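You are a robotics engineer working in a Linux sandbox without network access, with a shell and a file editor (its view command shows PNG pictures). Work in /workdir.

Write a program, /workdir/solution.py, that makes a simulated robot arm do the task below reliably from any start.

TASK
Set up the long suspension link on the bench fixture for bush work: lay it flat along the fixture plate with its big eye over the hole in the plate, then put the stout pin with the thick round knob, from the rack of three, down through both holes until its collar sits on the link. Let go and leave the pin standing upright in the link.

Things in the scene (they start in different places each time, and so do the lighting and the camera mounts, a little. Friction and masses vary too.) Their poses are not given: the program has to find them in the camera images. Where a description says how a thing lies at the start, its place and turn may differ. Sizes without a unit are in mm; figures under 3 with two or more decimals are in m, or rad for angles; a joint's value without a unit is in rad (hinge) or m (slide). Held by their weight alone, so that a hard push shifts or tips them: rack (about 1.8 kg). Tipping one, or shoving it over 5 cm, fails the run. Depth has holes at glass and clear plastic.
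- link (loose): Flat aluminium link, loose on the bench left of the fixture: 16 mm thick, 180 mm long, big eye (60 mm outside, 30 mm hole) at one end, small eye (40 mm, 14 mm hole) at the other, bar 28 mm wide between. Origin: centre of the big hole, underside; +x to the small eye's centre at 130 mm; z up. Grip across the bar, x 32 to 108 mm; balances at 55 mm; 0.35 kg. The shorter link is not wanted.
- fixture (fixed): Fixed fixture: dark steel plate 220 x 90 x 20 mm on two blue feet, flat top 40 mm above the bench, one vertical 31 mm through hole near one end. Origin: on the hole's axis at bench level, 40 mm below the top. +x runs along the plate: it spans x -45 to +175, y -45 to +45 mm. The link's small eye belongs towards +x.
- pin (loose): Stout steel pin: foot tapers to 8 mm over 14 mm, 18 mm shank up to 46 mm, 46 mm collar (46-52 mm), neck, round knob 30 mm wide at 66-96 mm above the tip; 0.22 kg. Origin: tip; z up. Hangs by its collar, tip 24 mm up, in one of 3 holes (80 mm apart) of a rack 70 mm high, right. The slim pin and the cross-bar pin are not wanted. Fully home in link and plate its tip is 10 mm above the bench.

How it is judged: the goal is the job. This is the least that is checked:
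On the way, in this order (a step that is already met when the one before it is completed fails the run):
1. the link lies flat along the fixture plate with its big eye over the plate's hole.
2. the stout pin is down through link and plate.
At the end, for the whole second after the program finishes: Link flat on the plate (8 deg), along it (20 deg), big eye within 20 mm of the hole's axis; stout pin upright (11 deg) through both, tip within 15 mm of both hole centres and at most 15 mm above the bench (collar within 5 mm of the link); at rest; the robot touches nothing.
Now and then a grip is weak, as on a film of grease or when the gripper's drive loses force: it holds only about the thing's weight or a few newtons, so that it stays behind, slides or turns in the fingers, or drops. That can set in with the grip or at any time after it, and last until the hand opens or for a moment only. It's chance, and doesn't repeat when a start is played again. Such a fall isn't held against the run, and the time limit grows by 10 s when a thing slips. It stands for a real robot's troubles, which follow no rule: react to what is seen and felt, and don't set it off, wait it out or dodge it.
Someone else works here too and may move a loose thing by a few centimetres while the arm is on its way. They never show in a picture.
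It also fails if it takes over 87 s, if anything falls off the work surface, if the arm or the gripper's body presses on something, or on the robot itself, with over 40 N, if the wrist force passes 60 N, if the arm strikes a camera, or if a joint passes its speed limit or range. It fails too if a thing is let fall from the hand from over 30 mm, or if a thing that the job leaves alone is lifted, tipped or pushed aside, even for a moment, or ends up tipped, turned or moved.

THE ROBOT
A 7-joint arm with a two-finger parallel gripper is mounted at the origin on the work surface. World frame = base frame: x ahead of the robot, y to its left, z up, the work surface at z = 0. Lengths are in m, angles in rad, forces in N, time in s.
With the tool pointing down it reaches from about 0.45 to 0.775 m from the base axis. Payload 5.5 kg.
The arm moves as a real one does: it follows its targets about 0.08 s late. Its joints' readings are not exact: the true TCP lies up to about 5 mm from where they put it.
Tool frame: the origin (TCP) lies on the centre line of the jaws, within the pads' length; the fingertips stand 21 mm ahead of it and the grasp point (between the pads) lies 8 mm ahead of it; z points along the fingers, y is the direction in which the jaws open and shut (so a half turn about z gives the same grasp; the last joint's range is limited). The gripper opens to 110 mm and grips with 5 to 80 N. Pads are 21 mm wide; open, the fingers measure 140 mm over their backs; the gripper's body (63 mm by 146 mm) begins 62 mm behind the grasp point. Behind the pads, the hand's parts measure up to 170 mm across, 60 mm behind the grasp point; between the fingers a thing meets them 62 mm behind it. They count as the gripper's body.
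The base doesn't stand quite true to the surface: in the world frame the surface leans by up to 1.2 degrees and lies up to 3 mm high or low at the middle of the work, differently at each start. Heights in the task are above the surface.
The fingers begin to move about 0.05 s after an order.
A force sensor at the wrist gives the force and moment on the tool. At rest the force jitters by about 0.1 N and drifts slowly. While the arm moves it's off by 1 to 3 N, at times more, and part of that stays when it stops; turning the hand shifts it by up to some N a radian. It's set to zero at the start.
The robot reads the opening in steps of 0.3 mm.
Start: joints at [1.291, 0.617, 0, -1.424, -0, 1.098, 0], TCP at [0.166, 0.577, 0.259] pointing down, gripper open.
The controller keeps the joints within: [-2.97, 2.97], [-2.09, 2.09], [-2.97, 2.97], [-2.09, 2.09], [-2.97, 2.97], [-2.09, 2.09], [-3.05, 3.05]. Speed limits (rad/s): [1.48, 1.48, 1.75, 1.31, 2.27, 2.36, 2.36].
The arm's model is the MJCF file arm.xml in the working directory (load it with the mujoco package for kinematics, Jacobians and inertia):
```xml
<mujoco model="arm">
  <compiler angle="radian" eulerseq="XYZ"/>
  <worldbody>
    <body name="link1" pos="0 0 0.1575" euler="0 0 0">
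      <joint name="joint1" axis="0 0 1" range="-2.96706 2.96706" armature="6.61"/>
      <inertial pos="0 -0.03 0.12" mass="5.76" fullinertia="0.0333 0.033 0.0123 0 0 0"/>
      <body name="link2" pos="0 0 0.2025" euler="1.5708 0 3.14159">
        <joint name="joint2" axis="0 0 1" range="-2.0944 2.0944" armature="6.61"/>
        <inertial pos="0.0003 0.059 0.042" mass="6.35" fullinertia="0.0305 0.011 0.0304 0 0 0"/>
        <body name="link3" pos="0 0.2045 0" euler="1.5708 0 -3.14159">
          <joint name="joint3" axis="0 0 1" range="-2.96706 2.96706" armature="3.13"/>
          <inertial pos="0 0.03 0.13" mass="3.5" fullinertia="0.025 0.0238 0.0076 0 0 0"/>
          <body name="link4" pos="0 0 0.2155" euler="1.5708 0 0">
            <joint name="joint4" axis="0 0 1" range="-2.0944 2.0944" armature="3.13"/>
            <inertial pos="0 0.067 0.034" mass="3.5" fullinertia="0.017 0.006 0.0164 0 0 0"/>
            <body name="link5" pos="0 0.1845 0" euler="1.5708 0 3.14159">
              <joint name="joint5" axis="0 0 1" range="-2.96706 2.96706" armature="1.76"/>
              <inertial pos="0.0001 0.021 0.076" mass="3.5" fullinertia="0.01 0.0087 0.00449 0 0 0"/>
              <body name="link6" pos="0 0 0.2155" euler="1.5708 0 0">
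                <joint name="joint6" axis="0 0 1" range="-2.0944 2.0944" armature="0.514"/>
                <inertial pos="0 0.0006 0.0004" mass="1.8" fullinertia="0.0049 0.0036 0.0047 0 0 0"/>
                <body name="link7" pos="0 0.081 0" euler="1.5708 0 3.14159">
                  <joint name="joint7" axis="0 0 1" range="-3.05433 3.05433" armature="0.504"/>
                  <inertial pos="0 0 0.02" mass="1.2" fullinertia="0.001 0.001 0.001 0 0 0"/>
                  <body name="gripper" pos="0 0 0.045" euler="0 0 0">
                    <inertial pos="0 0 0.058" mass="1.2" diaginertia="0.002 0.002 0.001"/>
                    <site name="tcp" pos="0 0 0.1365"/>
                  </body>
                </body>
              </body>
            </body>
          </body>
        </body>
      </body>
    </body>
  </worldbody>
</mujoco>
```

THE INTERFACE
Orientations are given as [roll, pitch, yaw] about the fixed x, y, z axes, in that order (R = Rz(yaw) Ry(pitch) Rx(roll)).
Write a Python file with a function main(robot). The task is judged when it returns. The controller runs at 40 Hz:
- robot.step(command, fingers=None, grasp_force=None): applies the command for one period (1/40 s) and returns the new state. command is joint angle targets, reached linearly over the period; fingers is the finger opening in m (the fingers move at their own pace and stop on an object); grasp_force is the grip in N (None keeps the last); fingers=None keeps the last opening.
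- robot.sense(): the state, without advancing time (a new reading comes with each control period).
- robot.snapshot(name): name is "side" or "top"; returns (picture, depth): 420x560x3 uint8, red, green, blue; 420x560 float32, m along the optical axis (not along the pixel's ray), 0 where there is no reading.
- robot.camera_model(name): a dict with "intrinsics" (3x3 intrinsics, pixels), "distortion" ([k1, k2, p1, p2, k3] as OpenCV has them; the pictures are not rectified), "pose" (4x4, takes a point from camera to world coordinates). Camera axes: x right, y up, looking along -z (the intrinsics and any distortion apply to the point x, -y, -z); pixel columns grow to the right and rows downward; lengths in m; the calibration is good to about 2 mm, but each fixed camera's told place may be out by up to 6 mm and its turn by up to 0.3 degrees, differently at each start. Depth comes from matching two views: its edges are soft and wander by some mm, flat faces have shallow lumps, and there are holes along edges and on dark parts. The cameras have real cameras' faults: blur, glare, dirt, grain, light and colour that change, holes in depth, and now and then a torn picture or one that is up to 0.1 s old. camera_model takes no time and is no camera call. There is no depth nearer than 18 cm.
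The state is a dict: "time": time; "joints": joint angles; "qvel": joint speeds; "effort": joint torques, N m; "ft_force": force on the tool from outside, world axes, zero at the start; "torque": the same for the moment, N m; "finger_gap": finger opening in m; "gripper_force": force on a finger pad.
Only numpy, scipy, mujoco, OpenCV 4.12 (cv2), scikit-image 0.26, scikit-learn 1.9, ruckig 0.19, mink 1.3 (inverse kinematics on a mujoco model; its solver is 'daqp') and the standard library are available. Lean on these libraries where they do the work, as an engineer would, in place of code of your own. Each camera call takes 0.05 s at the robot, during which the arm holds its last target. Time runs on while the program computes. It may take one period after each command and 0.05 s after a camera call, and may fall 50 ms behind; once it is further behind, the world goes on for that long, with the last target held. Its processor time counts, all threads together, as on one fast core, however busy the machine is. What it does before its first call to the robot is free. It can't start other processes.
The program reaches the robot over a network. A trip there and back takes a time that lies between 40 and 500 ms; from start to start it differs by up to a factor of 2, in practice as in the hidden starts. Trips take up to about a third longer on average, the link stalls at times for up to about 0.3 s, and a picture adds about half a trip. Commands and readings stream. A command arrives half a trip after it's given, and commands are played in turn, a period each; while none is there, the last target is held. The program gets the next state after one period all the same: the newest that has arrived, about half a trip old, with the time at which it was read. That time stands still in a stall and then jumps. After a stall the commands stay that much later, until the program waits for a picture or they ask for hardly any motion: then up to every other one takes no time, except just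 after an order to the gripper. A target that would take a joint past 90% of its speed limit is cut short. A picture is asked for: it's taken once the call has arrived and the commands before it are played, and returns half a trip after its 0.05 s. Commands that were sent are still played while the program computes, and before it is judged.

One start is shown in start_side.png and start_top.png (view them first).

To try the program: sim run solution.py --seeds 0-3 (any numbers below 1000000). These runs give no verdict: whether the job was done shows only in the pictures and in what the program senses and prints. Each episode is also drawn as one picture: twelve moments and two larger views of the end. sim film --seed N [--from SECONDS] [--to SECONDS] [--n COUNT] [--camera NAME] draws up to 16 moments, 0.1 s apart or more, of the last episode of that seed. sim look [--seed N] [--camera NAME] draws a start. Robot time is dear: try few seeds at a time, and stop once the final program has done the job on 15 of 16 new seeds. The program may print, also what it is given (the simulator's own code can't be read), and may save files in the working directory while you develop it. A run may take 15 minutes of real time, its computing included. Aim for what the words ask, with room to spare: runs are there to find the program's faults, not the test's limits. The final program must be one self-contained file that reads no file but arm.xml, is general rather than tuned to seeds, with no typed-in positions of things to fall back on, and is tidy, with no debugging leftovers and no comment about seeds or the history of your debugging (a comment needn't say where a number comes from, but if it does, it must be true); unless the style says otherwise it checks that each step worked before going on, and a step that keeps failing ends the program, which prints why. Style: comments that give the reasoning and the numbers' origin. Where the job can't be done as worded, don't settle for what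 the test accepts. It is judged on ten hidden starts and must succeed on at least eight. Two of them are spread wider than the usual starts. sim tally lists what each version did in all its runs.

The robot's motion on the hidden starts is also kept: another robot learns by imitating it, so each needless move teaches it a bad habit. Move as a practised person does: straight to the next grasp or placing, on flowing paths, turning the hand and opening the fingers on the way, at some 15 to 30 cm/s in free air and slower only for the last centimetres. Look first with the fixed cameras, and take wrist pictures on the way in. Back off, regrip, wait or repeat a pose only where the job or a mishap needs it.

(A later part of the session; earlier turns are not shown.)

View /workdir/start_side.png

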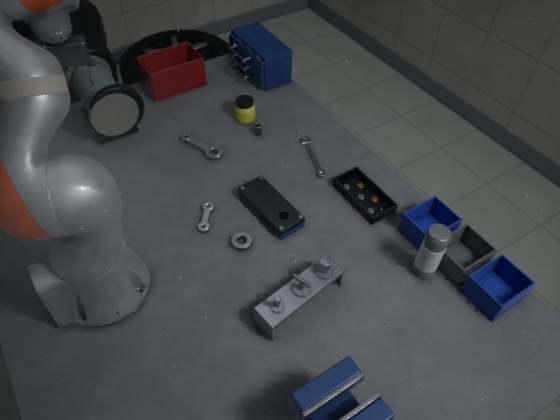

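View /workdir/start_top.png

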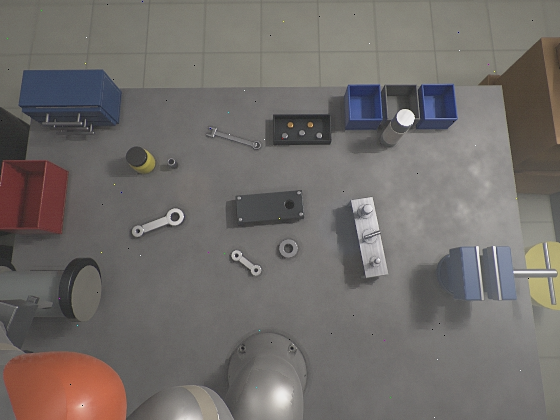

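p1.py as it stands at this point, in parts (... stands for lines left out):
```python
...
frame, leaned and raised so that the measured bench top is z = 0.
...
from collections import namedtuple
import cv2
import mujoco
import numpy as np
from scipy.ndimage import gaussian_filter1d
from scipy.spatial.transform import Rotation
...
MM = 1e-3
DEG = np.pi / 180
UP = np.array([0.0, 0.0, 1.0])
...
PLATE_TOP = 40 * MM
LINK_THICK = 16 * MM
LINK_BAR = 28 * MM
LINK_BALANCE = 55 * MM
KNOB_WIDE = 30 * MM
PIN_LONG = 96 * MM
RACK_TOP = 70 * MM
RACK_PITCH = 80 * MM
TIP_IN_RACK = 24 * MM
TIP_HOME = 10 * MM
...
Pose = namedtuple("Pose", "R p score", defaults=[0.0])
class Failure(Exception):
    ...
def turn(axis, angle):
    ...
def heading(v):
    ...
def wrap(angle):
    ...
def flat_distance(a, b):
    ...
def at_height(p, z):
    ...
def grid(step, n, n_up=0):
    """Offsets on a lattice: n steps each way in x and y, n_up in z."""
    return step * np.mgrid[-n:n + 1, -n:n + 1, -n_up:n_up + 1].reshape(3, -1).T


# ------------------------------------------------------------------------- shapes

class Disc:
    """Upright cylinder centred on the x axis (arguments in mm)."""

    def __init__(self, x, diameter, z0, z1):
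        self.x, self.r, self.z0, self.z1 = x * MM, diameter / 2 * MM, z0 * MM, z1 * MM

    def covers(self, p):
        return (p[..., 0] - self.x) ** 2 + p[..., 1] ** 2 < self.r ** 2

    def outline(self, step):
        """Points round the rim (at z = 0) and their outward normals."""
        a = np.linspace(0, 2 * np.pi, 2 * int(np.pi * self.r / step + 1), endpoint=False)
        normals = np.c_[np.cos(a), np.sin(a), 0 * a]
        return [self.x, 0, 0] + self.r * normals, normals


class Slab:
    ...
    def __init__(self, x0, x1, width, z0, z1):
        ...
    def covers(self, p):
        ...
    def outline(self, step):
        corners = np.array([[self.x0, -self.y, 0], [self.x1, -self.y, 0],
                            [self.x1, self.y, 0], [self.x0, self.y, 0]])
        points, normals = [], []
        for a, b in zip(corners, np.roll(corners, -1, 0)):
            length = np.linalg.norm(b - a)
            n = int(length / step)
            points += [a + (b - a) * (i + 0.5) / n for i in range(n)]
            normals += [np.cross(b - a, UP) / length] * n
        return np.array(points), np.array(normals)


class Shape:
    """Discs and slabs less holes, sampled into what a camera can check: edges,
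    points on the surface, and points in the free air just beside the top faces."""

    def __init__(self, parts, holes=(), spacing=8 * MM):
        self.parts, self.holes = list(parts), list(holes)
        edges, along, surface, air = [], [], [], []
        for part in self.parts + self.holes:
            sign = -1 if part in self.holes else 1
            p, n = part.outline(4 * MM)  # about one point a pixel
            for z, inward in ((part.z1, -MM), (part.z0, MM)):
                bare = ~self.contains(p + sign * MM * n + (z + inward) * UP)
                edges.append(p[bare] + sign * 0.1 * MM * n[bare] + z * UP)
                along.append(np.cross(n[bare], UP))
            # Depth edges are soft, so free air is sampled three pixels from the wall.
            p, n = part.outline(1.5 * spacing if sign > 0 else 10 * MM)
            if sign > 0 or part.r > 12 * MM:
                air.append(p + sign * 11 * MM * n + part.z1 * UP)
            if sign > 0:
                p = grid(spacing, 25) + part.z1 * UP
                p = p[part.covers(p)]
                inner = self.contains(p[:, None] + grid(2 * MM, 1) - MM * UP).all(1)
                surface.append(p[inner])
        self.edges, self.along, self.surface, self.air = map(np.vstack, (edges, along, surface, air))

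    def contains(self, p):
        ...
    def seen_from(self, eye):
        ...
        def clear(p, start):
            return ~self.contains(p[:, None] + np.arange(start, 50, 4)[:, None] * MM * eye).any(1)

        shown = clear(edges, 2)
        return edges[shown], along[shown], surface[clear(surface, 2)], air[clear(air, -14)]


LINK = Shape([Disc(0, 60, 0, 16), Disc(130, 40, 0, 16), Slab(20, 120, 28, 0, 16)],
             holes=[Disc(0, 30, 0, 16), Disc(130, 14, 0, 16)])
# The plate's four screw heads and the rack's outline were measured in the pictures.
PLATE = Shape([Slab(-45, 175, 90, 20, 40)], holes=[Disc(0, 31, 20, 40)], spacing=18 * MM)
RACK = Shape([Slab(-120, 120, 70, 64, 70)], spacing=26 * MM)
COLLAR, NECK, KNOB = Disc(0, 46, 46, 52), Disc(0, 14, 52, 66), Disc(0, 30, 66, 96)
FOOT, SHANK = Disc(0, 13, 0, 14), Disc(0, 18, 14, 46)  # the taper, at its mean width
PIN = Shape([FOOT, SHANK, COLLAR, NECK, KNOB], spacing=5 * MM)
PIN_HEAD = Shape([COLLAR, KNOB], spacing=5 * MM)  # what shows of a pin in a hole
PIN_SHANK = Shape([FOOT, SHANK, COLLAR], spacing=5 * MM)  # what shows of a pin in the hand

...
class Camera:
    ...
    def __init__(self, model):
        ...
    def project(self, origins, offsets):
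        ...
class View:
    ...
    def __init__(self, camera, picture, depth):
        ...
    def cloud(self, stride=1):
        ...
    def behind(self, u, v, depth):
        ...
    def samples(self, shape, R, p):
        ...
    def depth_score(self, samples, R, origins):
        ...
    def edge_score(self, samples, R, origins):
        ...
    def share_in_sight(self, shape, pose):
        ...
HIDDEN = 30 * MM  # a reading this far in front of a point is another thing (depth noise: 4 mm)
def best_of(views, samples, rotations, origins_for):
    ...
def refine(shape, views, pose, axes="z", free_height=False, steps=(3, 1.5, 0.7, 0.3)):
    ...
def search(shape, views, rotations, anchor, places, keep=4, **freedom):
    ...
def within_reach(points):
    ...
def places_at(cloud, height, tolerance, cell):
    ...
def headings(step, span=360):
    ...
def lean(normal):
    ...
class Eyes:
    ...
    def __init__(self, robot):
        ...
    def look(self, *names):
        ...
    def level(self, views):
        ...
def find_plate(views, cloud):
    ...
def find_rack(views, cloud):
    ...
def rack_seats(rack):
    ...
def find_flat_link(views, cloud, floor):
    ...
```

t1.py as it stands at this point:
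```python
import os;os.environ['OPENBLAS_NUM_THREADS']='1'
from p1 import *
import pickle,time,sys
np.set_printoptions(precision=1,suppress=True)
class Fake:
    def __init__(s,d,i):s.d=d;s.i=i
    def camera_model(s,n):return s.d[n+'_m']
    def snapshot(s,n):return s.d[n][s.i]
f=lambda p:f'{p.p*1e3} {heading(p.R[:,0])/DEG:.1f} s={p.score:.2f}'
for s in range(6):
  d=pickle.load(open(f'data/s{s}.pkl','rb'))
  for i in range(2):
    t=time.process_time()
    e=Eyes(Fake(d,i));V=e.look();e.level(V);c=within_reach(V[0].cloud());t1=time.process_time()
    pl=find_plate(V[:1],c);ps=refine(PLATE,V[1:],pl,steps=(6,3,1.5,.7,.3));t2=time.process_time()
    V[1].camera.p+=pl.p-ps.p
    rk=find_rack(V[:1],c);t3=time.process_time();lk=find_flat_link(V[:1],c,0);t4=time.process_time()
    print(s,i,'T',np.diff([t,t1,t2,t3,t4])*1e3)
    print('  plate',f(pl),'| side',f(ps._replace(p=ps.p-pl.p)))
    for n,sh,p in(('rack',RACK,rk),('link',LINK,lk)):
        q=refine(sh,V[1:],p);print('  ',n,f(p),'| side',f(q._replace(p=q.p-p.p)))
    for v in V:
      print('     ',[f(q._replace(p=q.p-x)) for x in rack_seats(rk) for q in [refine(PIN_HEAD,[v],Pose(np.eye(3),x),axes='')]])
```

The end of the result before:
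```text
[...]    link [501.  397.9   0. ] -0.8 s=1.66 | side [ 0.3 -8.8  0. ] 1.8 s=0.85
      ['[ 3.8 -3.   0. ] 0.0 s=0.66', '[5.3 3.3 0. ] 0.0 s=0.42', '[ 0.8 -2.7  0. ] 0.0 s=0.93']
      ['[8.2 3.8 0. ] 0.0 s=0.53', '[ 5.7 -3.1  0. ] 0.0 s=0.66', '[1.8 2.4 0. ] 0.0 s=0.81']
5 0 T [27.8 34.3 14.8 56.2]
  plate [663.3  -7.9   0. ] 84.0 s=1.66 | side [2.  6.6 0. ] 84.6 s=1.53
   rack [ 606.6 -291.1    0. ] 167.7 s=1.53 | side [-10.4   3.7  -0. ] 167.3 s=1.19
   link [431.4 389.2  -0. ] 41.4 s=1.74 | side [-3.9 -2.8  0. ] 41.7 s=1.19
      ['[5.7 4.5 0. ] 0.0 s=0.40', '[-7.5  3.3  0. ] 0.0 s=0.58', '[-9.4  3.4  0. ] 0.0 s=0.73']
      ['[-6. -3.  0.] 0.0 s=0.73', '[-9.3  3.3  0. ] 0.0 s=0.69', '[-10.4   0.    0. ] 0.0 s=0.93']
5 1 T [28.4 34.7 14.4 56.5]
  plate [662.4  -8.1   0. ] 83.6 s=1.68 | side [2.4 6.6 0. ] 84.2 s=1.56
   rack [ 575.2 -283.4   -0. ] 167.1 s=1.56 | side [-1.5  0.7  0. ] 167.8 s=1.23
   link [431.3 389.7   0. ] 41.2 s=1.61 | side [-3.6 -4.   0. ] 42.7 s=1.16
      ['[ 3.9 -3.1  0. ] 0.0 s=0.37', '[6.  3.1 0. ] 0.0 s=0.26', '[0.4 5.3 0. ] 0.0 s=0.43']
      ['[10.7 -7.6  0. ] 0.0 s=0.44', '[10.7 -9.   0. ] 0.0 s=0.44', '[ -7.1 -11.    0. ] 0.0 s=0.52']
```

```bash
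cd /workdir; python - <<'E'
s=open('p1.py').read()
s=s.replace("""            n = int(length / step)
""","")
s=s.replace("""        points, normals = [], []
""","""        # Equally many on each side: only the short ends fix a long slab's place lengthwise.
        n = int((self.x1 - self.x0 + 2 * self.y) / 2 / step)
        points, normals = [], []
""")
s=s.replace("RACK = Shape([Slab(-120, 120, 70, 64, 70)], spacing=26 * MM)","RACK = Shape([Slab(-120, 120, 70, 64, 70)] + [Disc(x, 16, 70, 112) for x in (-80, 0, 80)],\n             spacing=20 * MM)")
s=s.replace("Slab(20, 120, 28, 0, 16)","Slab(20, 120, 28, 0, 16)")
open('p1.py','w').write(s)
E
cat > t2.py <<'E'
exec(open('t1.py').read().split('for s in range')[0])
acc={}
for s in range(6):
  d=pickle.load(open(f'data/s{s}.pkl','rb'))
  for i in range(3):
    e=Eyes(Fake(d,i));V=e.look();e.level(V);c=within_reach(V[0].cloud())
    pl=find_plate(V[:1],c);rk=find_rack(V[:1],c);lk=find_flat_link(V[:1],c,0)
    print(s,f(rk))
    for n,p,z,x0,sh in(('p',pl,.04,.065,PLATE),('r',rk,.07,0,RACK),('l',lk,.016,.065,LINK)):
      for j,cn in enumerate(('top','side')):
        if j:p=refine(sh,V[1:],p,steps=(6,3,1.5,.7,.3))
        a,b=np.mgrid[-180:180,-450:450]/3000
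        P=np.stack([b+x0,a,0*a+z],-1).reshape(-1,3)@p.R.T
        u,v,_=V[j].camera.project(p.p[None],P)
        im=cv2.remap(d[cn][i][0].mean(2).astype('f'),u.reshape(a.shape),v.reshape(a.shape),cv2.INTER_CUBIC)
        acc.setdefault((n,j),[]).append((im-im.mean())/im.std())
o=np.vstack([np.hstack([np.mean(acc[n,j],0) for j in (0,1)]) for n in 'prl'])
o=np.clip(128+45*o,0,255).astype('uint8');o[::30,::30]=255;o[1::30,::30]=0
cv2.imwrite('a.png',o)
E
python t2.py
```

View /workdir/a.png

```text
0 [ 584.4 -366.1    0. ] 145.7 s=1.45
0 [ 583.7 -366.4    0. ] 146.2 s=1.46
0 [ 583.7 -366.     0. ] 146.2 s=1.40
1 [ 394. -306.    0.] 6.9 s=1.51
1 [ 393.6 -306.7    0. ] 7.1 s=1.45
1 [ 392.6 -306.     0. ] 7.0 s=1.54
2 [ 498.7 -288.     0. ] 174.2 s=1.31
2 [ 499.5 -287.6    0. ] -6.1 s=1.31
2 [ 498.  -286.9    0. ] -6.0 s=1.26
3 [ 443.7 -238.8    0. ] 12.0 s=1.29
3 [ 444.8 -239.2    0. ] 11.8 s=1.28
3 [ 443.3 -238.8    0. ] 11.5 s=1.33
4 [ 510.7 -322.7    0. ] 20.0 s=1.44
4 [ 510.6 -322.6    0. ] 20.4 s=1.45
4 [ 510. -322.    0.] 20.6 s=1.45
5 [ 593.6 -287.6    0. ] 167.4 s=1.14
5 [ 593.2 -287.6    0. ] 167.2 s=1.16
5 [ 594. -288.    0.] 167.3 s=1.18
```

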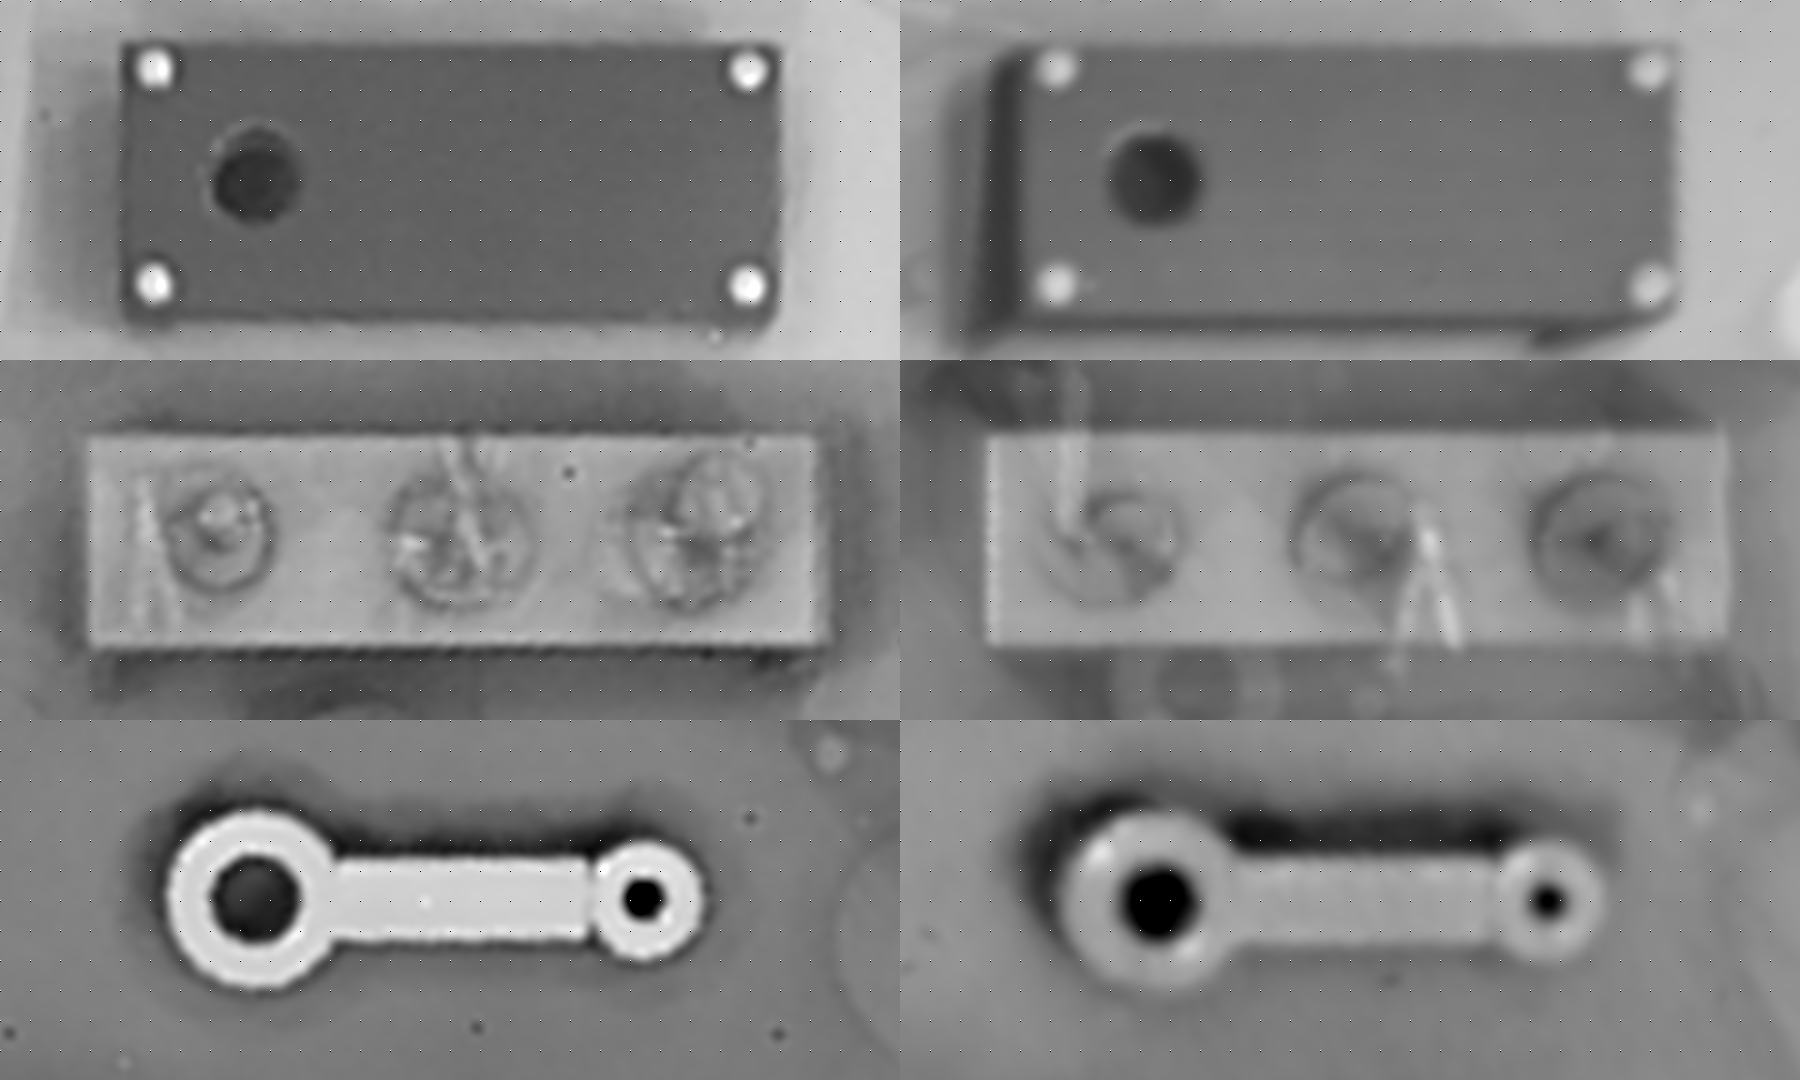

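```bash
cd /workdir; python - <<'E'
s=open('p1.py').read()
s=s.replace('''    """Upright cylinder centred on the x axis (arguments in mm)."""

    def __init__(self, x, diameter, z0, z1):
        self.x, self.r, self.z0, self.z1 = x * MM, diameter / 2 * MM, z0 * MM, z1 * MM
''','''    """Upright cylinder (arguments in mm)."""

    def __init__(self, x, diameter, z0, z1, y=0):
        self.x, self.y, self.r = x * MM, y * MM, diameter / 2 * MM
        self.z0, self.z1 = z0 * MM, z1 * MM
''')
s=s.replace("+ p[..., 1] ** 2 <","+ (p[..., 1] - self.y) ** 2 <").replace("[self.x, 0, 0] +","[self.x, self.y, 0] +")
s=s.replace("Slab(-120, 120,","Slab(-122, 122,")
s=s.replace("PLATE = Shape([Slab(-45, 175, 90, 20, 40)], ","SCREWS = [Disc(x, 11, 40, 41, y) for x in (-34, 164) for y in (-36, 36)]\nPLATE = Shape([Slab(-45, 175, 90, 20, 40)], marks=SCREWS, ")
s=s.replace("holes=(), spacing=8 * MM):","holes=(), marks=(), spacing=8 * MM):")
s=s.replace("""        self.edges, self.along, self.surface""","""        for mark in marks:  # too flat for the depth, but plain in the picture
            p, n = mark.outline(3 * MM)
            edges.append(p + mark.z1 * UP)
            along.append(np.cross(n, UP))
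        self.edges, self.along, self.surface""")
open('p1.py','w').write(s)
E
cat > p2.py <<'E'


# ------------------------------------------------------------------------- motion

PERIOD = 1 / 40
JOINT_SPEED = np.array([1.48, 1.48, 1.75, 1.31, 2.27, 2.36, 2.36])
JOINT_RANGE = np.array([2.97, 2.09, 2.97, 2.09, 2.97, 2.09, 3.05]) - 0.03
GRASP_AHEAD = 8 * MM  # grasp point ahead of the TCP
TIPS_AHEAD = 13 * MM  # fingertips ahead of the grasp point
DOWN = np.diag([-1.0, 1.0, -1.0])  # the tool pointing down, straight ahead, last joint at 0
CRUISE = 0.28  # m/s in free air
ACCELERATION = 0.8  # m/s^2; under a tenth of g, so a load's weight stays readable
CREEP = 0.02  # m/s towards a contact, which is felt some 0.2 s late


def wrist_angles(R, p):
    """A tool rotation as (lean x, lean y, spin) relative to the arm's plane. The spin is
    about the last joint's angle, so blending these never winds that joint past its stop."""
    R = turn("z", -heading(p)) @ R
    L = lean(-R[:, 2])
    return np.r_[Rotation.from_matrix(L).as_rotvec()[:2], heading((L.T @ R @ DOWN)[:, 0])]


def tool_rotations(angles, points):
    """The inverse of wrist_angles, for many poses at once."""
    return (turn("z", heading(points.T)[:, None])
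            @ Rotation.from_rotvec(angles * [1, 1, 0]).as_matrix()
            @ turn("z", angles[:, 2:]) @ DOWN)


def rounded_path(start, corners, end):
    """Evenly spaced points from start to end, past corners given as (point, rounding)."""
    knots = [start] + [point for point, _ in corners] + [end]
    points = [start[None]]
    t = np.linspace(0, 1, 30)[:, None]
    for i, (corner, rounding) in enumerate(corners, 1):
        ends = []
        for j in (i - 1, i + 1):
            leg = knots[j] - corner
            share = 1.0 if j in (0, len(knots) - 1) else 0.5  # two corners share a leg
            ends.append(corner + leg * min(share, rounding / (np.linalg.norm(leg) + 1e-9)))
        points.append((1 - t) ** 2 * ends[0] + 2 * t * (1 - t) * corner + t ** 2 * ends[1])
    points = np.vstack(points + [end[None]])
    s = np.r_[0, np.cumsum(np.linalg.norm(np.diff(points, axis=0), axis=1) + 1e-9)]
    even = np.linspace(0, s[-1], max(30, int(s[-1] / (3 * MM))))
    return np.column_stack([np.interp(even, s, c) for c in points.T]), even


class Arm:
    """Moves the grasp point; R and p are its last ordered pose in the bench frame."""

    def __init__(self, robot):
        self.robot = robot
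        self.model = mujoco.MjModel.from_xml_path("arm.xml")
        self.data = mujoco.MjData(self.model)
        self.state = robot.sense()
        self.q = np.array(self.state["joints"])
        self.set_bench(Pose(np.eye(3), np.zeros(3)))

    def set_bench(self, bench):
        self.bench = bench
        self.R, self.p = self.forward(self.q)

    def forward(self, q):
        self.data.qpos[:] = q
        mujoco.mj_kinematics(self.model, self.data)
        R = self.bench.R.T @ self.data.site_xmat[0].reshape(3, 3)
        return R, self.bench.R.T @ (self.data.site_xpos[0] - self.bench.p) + GRASP_AHEAD * R[:, 2]

    def inverse(self, R, p, q):
        """Newton steps from the nearby pose q. Joint 3 stays put, which keeps the elbow up."""
        J = np.zeros((6, 7))
        for _ in range(20):
            R_now, p_now = self.forward(q)
            E = R @ R_now.T
            twist = np.array([E[2, 1] - E[1, 2], E[0, 2] - E[2, 0], E[1, 0] - E[0, 1]]) / 2
            error = np.concatenate([self.bench.R @ (p - p_now), self.bench.R @ twist])
            if error @ error < 1e-9:
                if (abs(q) < JOINT_RANGE).all():
                    return q
                break
            mujoco.mj_comPos(self.model, self.data)
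            mujoco.mj_jac(self.model, self.data, J[:3], J[3:], self.bench.R @ p_now + self.bench.p,
                          self.model.site_bodyid[0])
            q = q + J.T @ np.linalg.solve(J @ J.T + 1e-6 * np.eye(6), error) if J[:, 2].fill(0) is None else q
        raise Failure(f"the arm cannot reach {np.round(p, 3)}")

    def plan(self, R, p, corners=(), straight=(0.0, 0.0), creep=0.0):
        """Joint targets, one a period. The hand does not turn over the first and last
        `straight` of the way, and the last `creep` of it is taken slowly."""
        points, s = rounded_path(self.p, corners, p)
        first, last = np.minimum(straight, 0.4 * s[-1])
        u = np.clip((s - first) / (s[-1] - first - last), 0, 1)[:, None]
        u = u * u * (3 - 2 * u)
        angles = (1 - u) * wrist_angles(self.R, self.p) + u * wrist_angles(R, p)
        qs = [self.q]
        for Ri, pi in zip(tool_rotations(angles, points)[1:], points[1:]):
            qs.append(self.inverse(Ri, pi, qs[-1]))
        qs = np.array(qs)

        # A turn counts as the way that the link's far end, 0.1 m out, travels.
        ds = np.hypot(np.diff(s), 0.1 * np.linalg.norm(np.diff(angles, axis=0), axis=1))
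        bend = np.linalg.norm(np.gradient(np.diff(points, axis=0), axis=0), axis=1) / s[1] ** 2
        limit = np.minimum(CRUISE, np.sqrt(ACCELERATION / (bend + 1e-6)).clip(CREEP))
        limit[s[1:] > s[-1] - creep] = CREEP
        joint_time = (abs(np.diff(qs, axis=0)) / (0.7 * JOINT_SPEED)).max(1)
        limit = ds / np.maximum(np.diff(s) / limit, joint_time)
        v = np.r_[0, np.minimum(limit[1:], limit[:-1]), 0]
        for i in range(len(ds)):
            v[i + 1] = min(v[i + 1], np.sqrt(v[i] ** 2 + 2 * ACCELERATION * ds[i]))
        for i in reversed(range(len(ds))):
            v[i] = min(v[i], np.sqrt(v[i + 1] ** 2 + 2 * ACCELERATION * ds[i]))
        t = np.r_[0, np.cumsum(2 * ds / (v[1:] + v[:-1]))]
        ticks = np.arange(-2 * PERIOD, t[-1] + 3 * PERIOD, PERIOD)
        targets = np.column_stack([np.interp(ticks, t, joint) for joint in qs.T])
        targets = gaussian_filter1d(targets, 1.5, axis=0, mode="nearest")  # softens the jerk
        return np.vstack([targets, qs[-1]])

    def step(self, **gripper):
        """Send the current target; returns whether a new reading came back."""
        before = self.state["time"]
        self.state = self.robot.step(self.q, **gripper)
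        return self.state["time"] > before

    def move(self, R, p, until=None, fingers=None, **path):
        """Go to the pose. Once until() is true, brake along the path and return True."""
        targets = self.plan(R, p, **path)
        last = len(targets) - 1
        index, rate, braking = 0.0, 1.0, 0.0
        while index < last and rate > 0:
            index = min(index + rate, last)
            i = min(int(index), last - 1)
            self.q = targets[i] + (index - i) * (targets[i + 1] - targets[i])
            before = self.p
            self.R, self.p = self.forward(self.q)
            speed = np.linalg.norm(self.p - before) / PERIOD
            fresh = self.step(fingers=fingers)
            while not fresh and path.get("creep") and speed < 1.5 * CREEP:
                fresh = self.step()  # never feel for a contact while the network is stalled
            if not braking and until and until():
                braking = min(1.0, 2 * ACCELERATION * PERIOD / (speed + 1e-6))
            rate -= braking
        return braking > 0

    def hold(self, seconds):
        """Stay put; returns the mean force on the tool over the last three readings."""
        forces = []
        while len(forces) < round(seconds / PERIOD):
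            if self.step():
                forces.append(self.force)
        return np.mean(forces[-3:], axis=0)

    def set_fingers(self, opening, force=None):
        """Move the fingers and wait until they have arrived or stopped on something."""
        self.step(fingers=opening, grasp_force=force)
        gaps = [self.gap]
        while len(gaps) < 2.0 / PERIOD and abs(self.gap - opening) > 3 * MM:
            if self.step():
                gaps.append(self.gap)
            if len(gaps) > 3 and abs(gaps[-1] - gaps[0]) > MM and np.ptp(gaps[-3:]) < 0.4 * MM:
                break

    @property
    def gap(self):
        return self.state["finger_gap"]

    @property
    def force(self):
        return np.array(self.state["ft_force"])
E
python - <<'E'
s=open('/workdir/p2.py').read()
s=s.replace("            q = q + J.T @ np.linalg.solve(J @ J.T + 1e-6 * np.eye(6), error) if J[:, 2].fill(0) is None else q","            J[:, 2] = 0\n            q = q + J.T @ np.linalg.solve(J @ J.T + 1e-6 * np.eye(6), error)")
open('/workdir/p2.py','w').write(s)
E
cat > log.py <<'E'


_main=main
class _Rec:
    def __init__(s,r): s.r=r; s.L=[]; s.S=[]
    def sense(s): return s.r.sense()
    def camera_model(s,n): return s.r.camera_model(n)
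    def step(s,q,**k):
        st=s.r.step(q,**k); s.L.append((np.array(q),k,st)); return st
    def snapshot(s,n):
        o=s.r.snapshot(n); s.S.append((n,len(s.L),o)); return o
def main(robot):
    import pickle
    r=_Rec(robot)
    try: _main(r)
    finally:
        m={n:robot.camera_model(n) for n in ('top','side')}
        k=int(abs(m['top']['pose'][0][3])*1e8)%1000000
        print('KEY',k,'t',robot.sense()['time'])
        pickle.dump(dict(m=m,L=r.L,S=r.S,X=globals().get('X')),open(f'data/k{k}.pkl','wb'))
E
cat > run.sh <<'E'
#!/bin/bash
# usage: run.sh seeds parts...
s=$1; shift; cat "$@" log.py > dev.py
sim run dev.py --seeds $s > out.txt; cat out.txt
awk '/^seed/{s=$2;sub(":","",s)} /KEY/{system("mv data/k"$2".pkl data/r"s".pkl")}' out.txt
E
chmod +x run.sh
cat > e1.py <<'E'
X={}
def tool(yaw): return turn('z',yaw)@DOWN
def main(robot):
    a=Arm(robot);e=Eyes(robot);V=e.look();a.set_bench(e.level(V));c=within_reach(V[0].cloud())
    pl=find_plate(V[:1],c);ps=refine(PLATE,V[1:],pl,steps=(6,3,1.5,.7,.3))
    d=pl.p-ps.p;V[1].camera.p+=.6*d;V[0].camera.p-=.4*d;c=within_reach(V[0].cloud())
    pl=refine(PLATE,V,pl);rk=find_rack(V,c);lk=find_flat_link(V,c,0)
    pin=max((refine(PIN_HEAD,V,Pose(np.eye(3),x),axes='') for x in rack_seats(rk)),key=lambda t:t.score)
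    X.update(pl=tuple(pl),rk=tuple(rk),lk=tuple(lk),pin=tuple(pin),bench=tuple(a.bench),cams={n:(c.R,c.p) for n,c in e.cameras.items()},poses=[])
    def look(): a.hold(.1);e.look();X['poses'].append((a.R,a.p));print('look',a.state['time'],a.force,a.gap,a.state['gripper_force'])
    g=lk.p+lk.R@[.055,0,.018];h=pl.p+pl.R@[.055,0,.058]
    def cost(k):
        s1=wrist_angles(lk.R@tool(k),g)[2];s2=wrist_angles(pl.R@tool(k),h)[2];return abs(s1)+abs(s2-s1)+10*(max(abs(s1),abs(s2))>2.9)
    k=min((0,np.pi),key=cost)
    a.move(lk.R@tool(k),g+.05*UP,corners=[(g+.09*UP,.1)],fingers=.06);look()
    a.move(a.R,g);a.set_fingers(0,30);print(a.gap,a.force)
    a.move(pl.R@tool(k),h+.012*UP,corners=[(g+.075*UP,.05),(h+.035*UP,.05)],straight=(.03,0));look()
    f0=a.hold(.1);print(a.move(a.R,h-.006*UP,creep=.012,until=lambda:a.force[2]-f0[2]>4),a.p-h,a.hold(.3)-f0)
    a.set_fingers(.05)
    g=pin.p+.085*UP
    R=min((rk.R@tool(k) for k in (0,np.pi)),key=lambda R:abs(wrist_angles(R,g)[2]-wrist_angles(a.R,a.p)[2]))
    a.move(R,g+.05*UP,corners=[(at_height(a.p,.17),.07)],fingers=.06,straight=(.03,0));look()
    a.move(a.R,g);a.set_fingers(0,30);print(a.gap,a.force)
    h=pl.p+.095*UP
    a.move(R,h+.06*UP,corners=[(g+.11*UP,.04),(at_height(h,g[2]+.11),.05)],straight=(.05,0));look()
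    f0=a.hold(.1);print(a.move(a.R,h-.006*UP,creep=.06,until=lambda:a.force[2]-f0[2]>5),a.p-h,a.hold(.3)-f0)
    a.set_fingers(.055);a.move(a.R,a.p+.06*UP);look()
E
./run.sh 0-2 p1.py p2.py e1.py; ls pics
```

```text
seed 0: stopped at 1.12 s: the force at the wrist passed 60 N (1.12 s, 0.27 s of it while the program computed)
  peaks (forces smoothed over 0.04 s; joint_speed as a share of its limit): {'wrist_N': 72.99, 'joint_speed': 0.29}
seed 1: stopped at 1.27 s: the force at the wrist passed 60 N (1.27 s, 0.24 s of it while the program computed)
  peaks (forces smoothed over 0.04 s; joint_speed as a share of its limit): {'wrist_N': 76.57, 'joint_speed': 0.28}
seed 2: stopped at 1.26 s: the force at the wrist passed 60 N (1.26 s, 0.24 s of it while the program computed)
  peaks (forces smoothed over 0.04 s; joint_speed as a share of its limit): {'wrist_N': 70.34, 'joint_speed': 0.3}
seed 0 drawn, picture: /workdir/pics/film_9_0.png
seed 1 drawn, picture: /workdir/pics/film_9_1.png
seed 2 drawn, picture: /workdir/pics/film_9_2.png
3 run
film_9_0.png
film_9_1.png
film_9_2.png
```

View /workdir/pics/film_9_0.png

```bash
cd /workdir; cat p1.py p2.py e1.py > m.py; cat > t3.py <<'E'
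from m import *
import pickle
np.set_printoptions(precision=3,suppress=True,linewidth=150)
d=pickle.load(open('data/s0.pkl','rb'))
class F:
    def __init__(s):s.s=d['s0'];s.Q=[]
    def camera_model(s,n):return d[n+'_m']
    def snapshot(s,n):return d[n][0]
    def sense(s):return s.s
    def step(s,q,**k):s.Q.append(q);s.s=dict(s.s,time=s.s['time']+.025);return s.s
r=F();main(r);a=Arm(r)
for q in r.Q[:90:4]:print(q,a.forward(q)[1])
E
python t3.py
```

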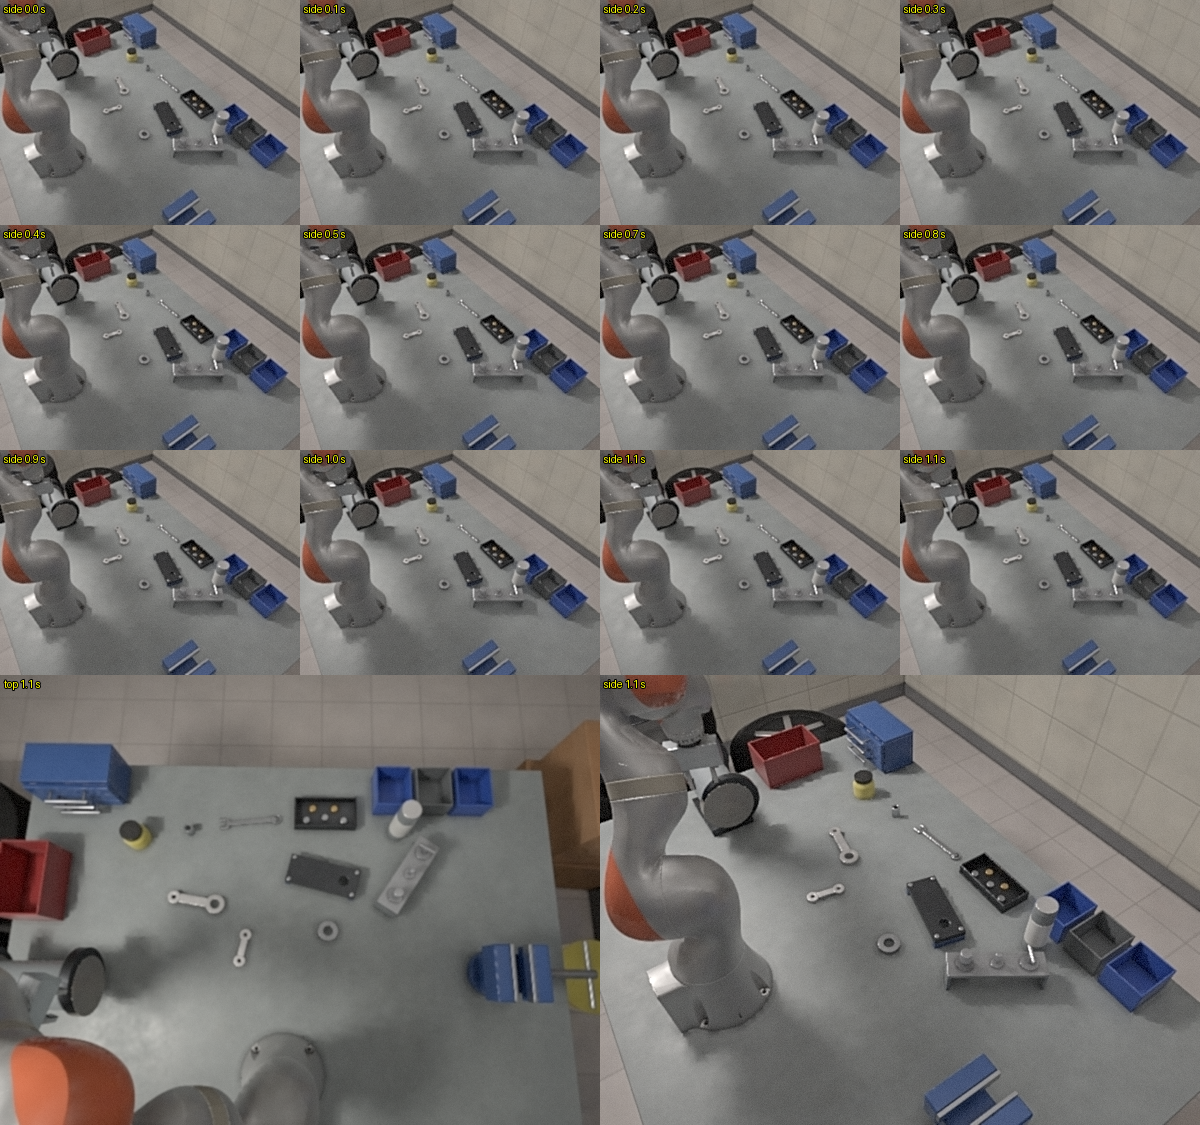

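```text
look 2.3749999999999956 [0. 0. 0.] 0.1104 0.0
0.1104 [0. 0. 0.]
look 7.425000000000038 [0. 0. 0.] 0.1104 0.0
False [-0.     0.    -0.006] [0. 0. 0.]
look 12.650000000000112 [0. 0. 0.] 0.1104 0.0
0.1104 [0. 0. 0.]
look 17.20000000000009 [0. 0. 0.] 0.1104 0.0
False [-0.     0.    -0.006] [0. 0. 0.]
look 23.824999999999715 [0. 0. 0.] 0.1104 0.0
[ 1.291  0.617  0.    -1.425  0.     1.098 -0.   ] [0.166 0.577 0.25 ]
[ 1.286  0.616  0.    -1.43   0.     1.095 -0.   ] [0.168 0.575 0.25 ]
[ 1.272  0.61   0.    -1.446  0.     1.083 -0.002] [0.175 0.569 0.247]
[ 1.245  0.602  0.    -1.476  0.001  1.063 -0.011] [0.188 0.557 0.242]
[ 1.207  0.592  0.    -1.513  0.001  1.035 -0.034] [0.206 0.541 0.234]
[ 1.163  0.584  0.    -1.551  0.002  1.006 -0.071] [0.226 0.523 0.226]
[ 1.117  0.579  0.    -1.584  0.003  0.978 -0.12 ] [0.246 0.506 0.218]
[ 1.07   0.577  0.    -1.612  0.004  0.952 -0.178] [0.266 0.488 0.21 ]
[ 1.022  0.577  0.    -1.636  0.005  0.927 -0.244] [0.286 0.47  0.202]
[ 0.974  0.581  0.    -1.655  0.007  0.904 -0.315] [0.306 0.452 0.194]
[ 0.924  0.588  0.    -1.669  0.008  0.882 -0.391] [0.326 0.434 0.186]
[ 0.874  0.597  0.    -1.679  0.009  0.863 -0.468] [0.346 0.417 0.177]
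[ 0.824  0.609  0.    -1.684  0.011  0.846 -0.545] [0.366 0.399 0.169]
[ 0.775  0.624  0.    -1.684  0.012  0.83  -0.62 ] [0.386 0.381 0.161]
[ 0.725  0.642  0.    -1.68   0.013  0.817 -0.691] [0.406 0.363 0.153]
[ 0.676  0.661  0.    -1.671  0.014  0.806 -0.756] [0.426 0.345 0.145]
[ 0.628  0.684  0.    -1.657  0.015  0.798 -0.814] [0.446 0.328 0.137]
[ 0.582  0.711  0.    -1.64   0.016  0.788 -0.862] [0.465 0.31  0.127]
[ 0.54   0.744  0.    -1.619  0.017  0.776 -0.898] [0.484 0.294 0.114]
[ 0.508  0.78   0.    -1.6    0.018  0.758 -0.919] [0.498 0.281 0.098]
[ 0.493  0.811  0.    -1.59   0.018  0.739 -0.927] [0.505 0.275 0.084]
[ 0.489  0.828  0.    -1.586  0.018  0.725 -0.929] [0.507 0.274 0.075]
[ 0.489  0.833  0.    -1.586  0.019  0.721 -0.929] [0.507 0.273 0.072]
```

```bash
cd /workdir; cat > t4.py <<'E'
exec(open('t1.py').read().split('for s in range')[0])
o=[]
for s in (0,1,4):
  d=pickle.load(open(f'data/s{s}.pkl','rb'))
  e=Eyes(Fake(d,0));V=e.look();e.level(V);r=[]
  for v in V:
    c=v.cloud();H=np.full((120,180),-1.)
    i=((1.05-c[:,0])/.01).astype(int);j=((.95-c[:,1])/.01).astype(int);k=(i>=0)&(i<120)&(j>=0)&(j<180)&(c[:,2]<.4)
    np.maximum.at(H,(i[k],j[k]),c[k,2])
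    im=cv2.applyColorMap(np.clip(H/.4*255,0,255).astype('uint8'),cv2.COLORMAP_TURBO);im[H<-.1]=0;im[int((1.05-.166)*100),int((.95-.577)*100)]=255
    r.append(cv2.resize(im,None,fx=4,fy=4,interpolation=0))
    if s==1:
        np.set_printoptions(linewidth=250);print((H[64:98:2,20:62:2]*100).astype(int).clip(-1))
  o.append(np.hstack(r))
cv2.imwrite('a.png',np.vstack(o))
E
python t4.py
```

View /workdir/a.png

```text
[[ 0  0  0  0  0  0  0  0  0  0  0  0  0  0  0  0  1  1  0  0  0]
 [ 0  0  0  0  0  0  0  0  0  0  0  0  0  0  0  1  1  1  0  0  0]
 [ 0  0  0  0  0  0  2  2  3  0  0  0  0  0  0  1  1  1  1  0  0]
 [ 0  0  0  0  0  2 -1 -1 -1  1 17 17  0  0  0  0  1  1  0  0  0]
 [ 2  1  1  0  2 -1 -1 -1 -1 -1 20 19  0  0  0  0  0  0  0  0  0]
 [-1 16 16 16 16 16 16 16 16 18 21 21  0  0  0  0  0  0  0  0  0]
 [-1 -1 18 18 18 18 18 18 18 19 21 22  0  0  0  0  0  0  0  0  0]
 [-1 -1 19 19 19 19 19 19 19 19 22 22  0  0  0  0  0  0  0  0  0]
 [-1 -1 19 19 19 19 20 19 19 29 22 22  0  0  0  0  0  0  0  0  0]
 [-1 -1 19 20 20 20 -1 -1 31 37 36 21  0  0  0  0  0  0  0  0  0]
 [-1 -1 -1 -1 -1 -1 -1 19 19 37 37 20  0  0  0  0  0  0  0  0  0]
 [-1 -1 -1 -1 -1 13 15 12 15 38 39 18  0  0  0  0  0  0  0  0  0]
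 [-1 -1  3  3  2  2  2 -1 -1  9 39 12  0  0  0  0  0  0  0  0  0]
 [-1  2  0  0  0  0  0  1  1 33 31  0  0  0  0  0  0  0  0  0  0]
 [-1  0  0  0  0  0  0  0 25 32 35  0  0  0  0  0  0  0  0  0  0]
 [ 1  4  0  0 15  0  0  0 28  0  0  0  0  0  0  0  0  0  0  0  0]
 [ 1  4  0  0  0  0  0  0  0  0  0  0  0  0  0  0  0  0  0  0  0]]
[[ 0  2  0  0  0  0  0  0  0  0  0  0  0  0  0  0  0  1  1  0  0]
 [-1 -1 -1 -1  2  1  0  0  0  0  0  0  0  0  0  0  1  1  1  0  0]
 [-1 -1 -1 -1 -1 -1 -1  0  0  0  0  0  0  0  0  0  1  1  0  0  0]
 [-1 -1 -1 -1 -1 -1 -1 -1  0  0  0 12  0  0  0  0  1  0  0  0  0]
 [-1 -1 -1 -1 -1 -1 -1 -1 -1  0  0  0 18  0  0  0  0  0  0  0  0]
 [16 16 15 17 17 16 -1 -1 -1 -1  2  5 20  0  0  0  0  0  0  0  0]
 [17 18 18 18 18 18 18 18 19 20 21 21 19  0  0  0  0  0  0  0  0]
 [22 24 -1 19 18 19 19 19 19 -1 21 22 19  0  0  0  0  0  0  0  0]
 [-1 -1 -1 -1 20 21 19 19 20 21 21 22 20  0  0  0  0  0  0  0  0]
 [-1 -1 -1 -1 -1 -1 -1 -1 24 27 37 21 21  0  0  0  0  0  0  0  0]
 [-1 -1 19 20 18 17 17 17 36 37 37 37 20  0  1  1  0  0  0  0  0]
 [17 18 14 14 22 23 -1 15 14 37 39 35 17  0  0  1  0  0  0  0  0]
 [ 0  0  0  0  0  0  0  0 28 30 37 39  0  0  0  0  0  0  0  0  0]
 [ 0  0  0  0  0  0  0  0  0  0 38 39  0  0  0  0  0  0  1  2 -1]
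 [ 1  0  0  0  0  0  0  0  0 39 39  0  0  0  0  1 -1 -1 -1 -1 -1]
 [-1 -1  1  2  0  6  0 37 37 37 38 38  0  0 -1 -1 -1 -1 -1 -1 -1]
 [-1 -1 -1 -1  2  0  6  0  9 38  0 13  1  1 -1 20 -1 -1 -1 26 -1]]
```

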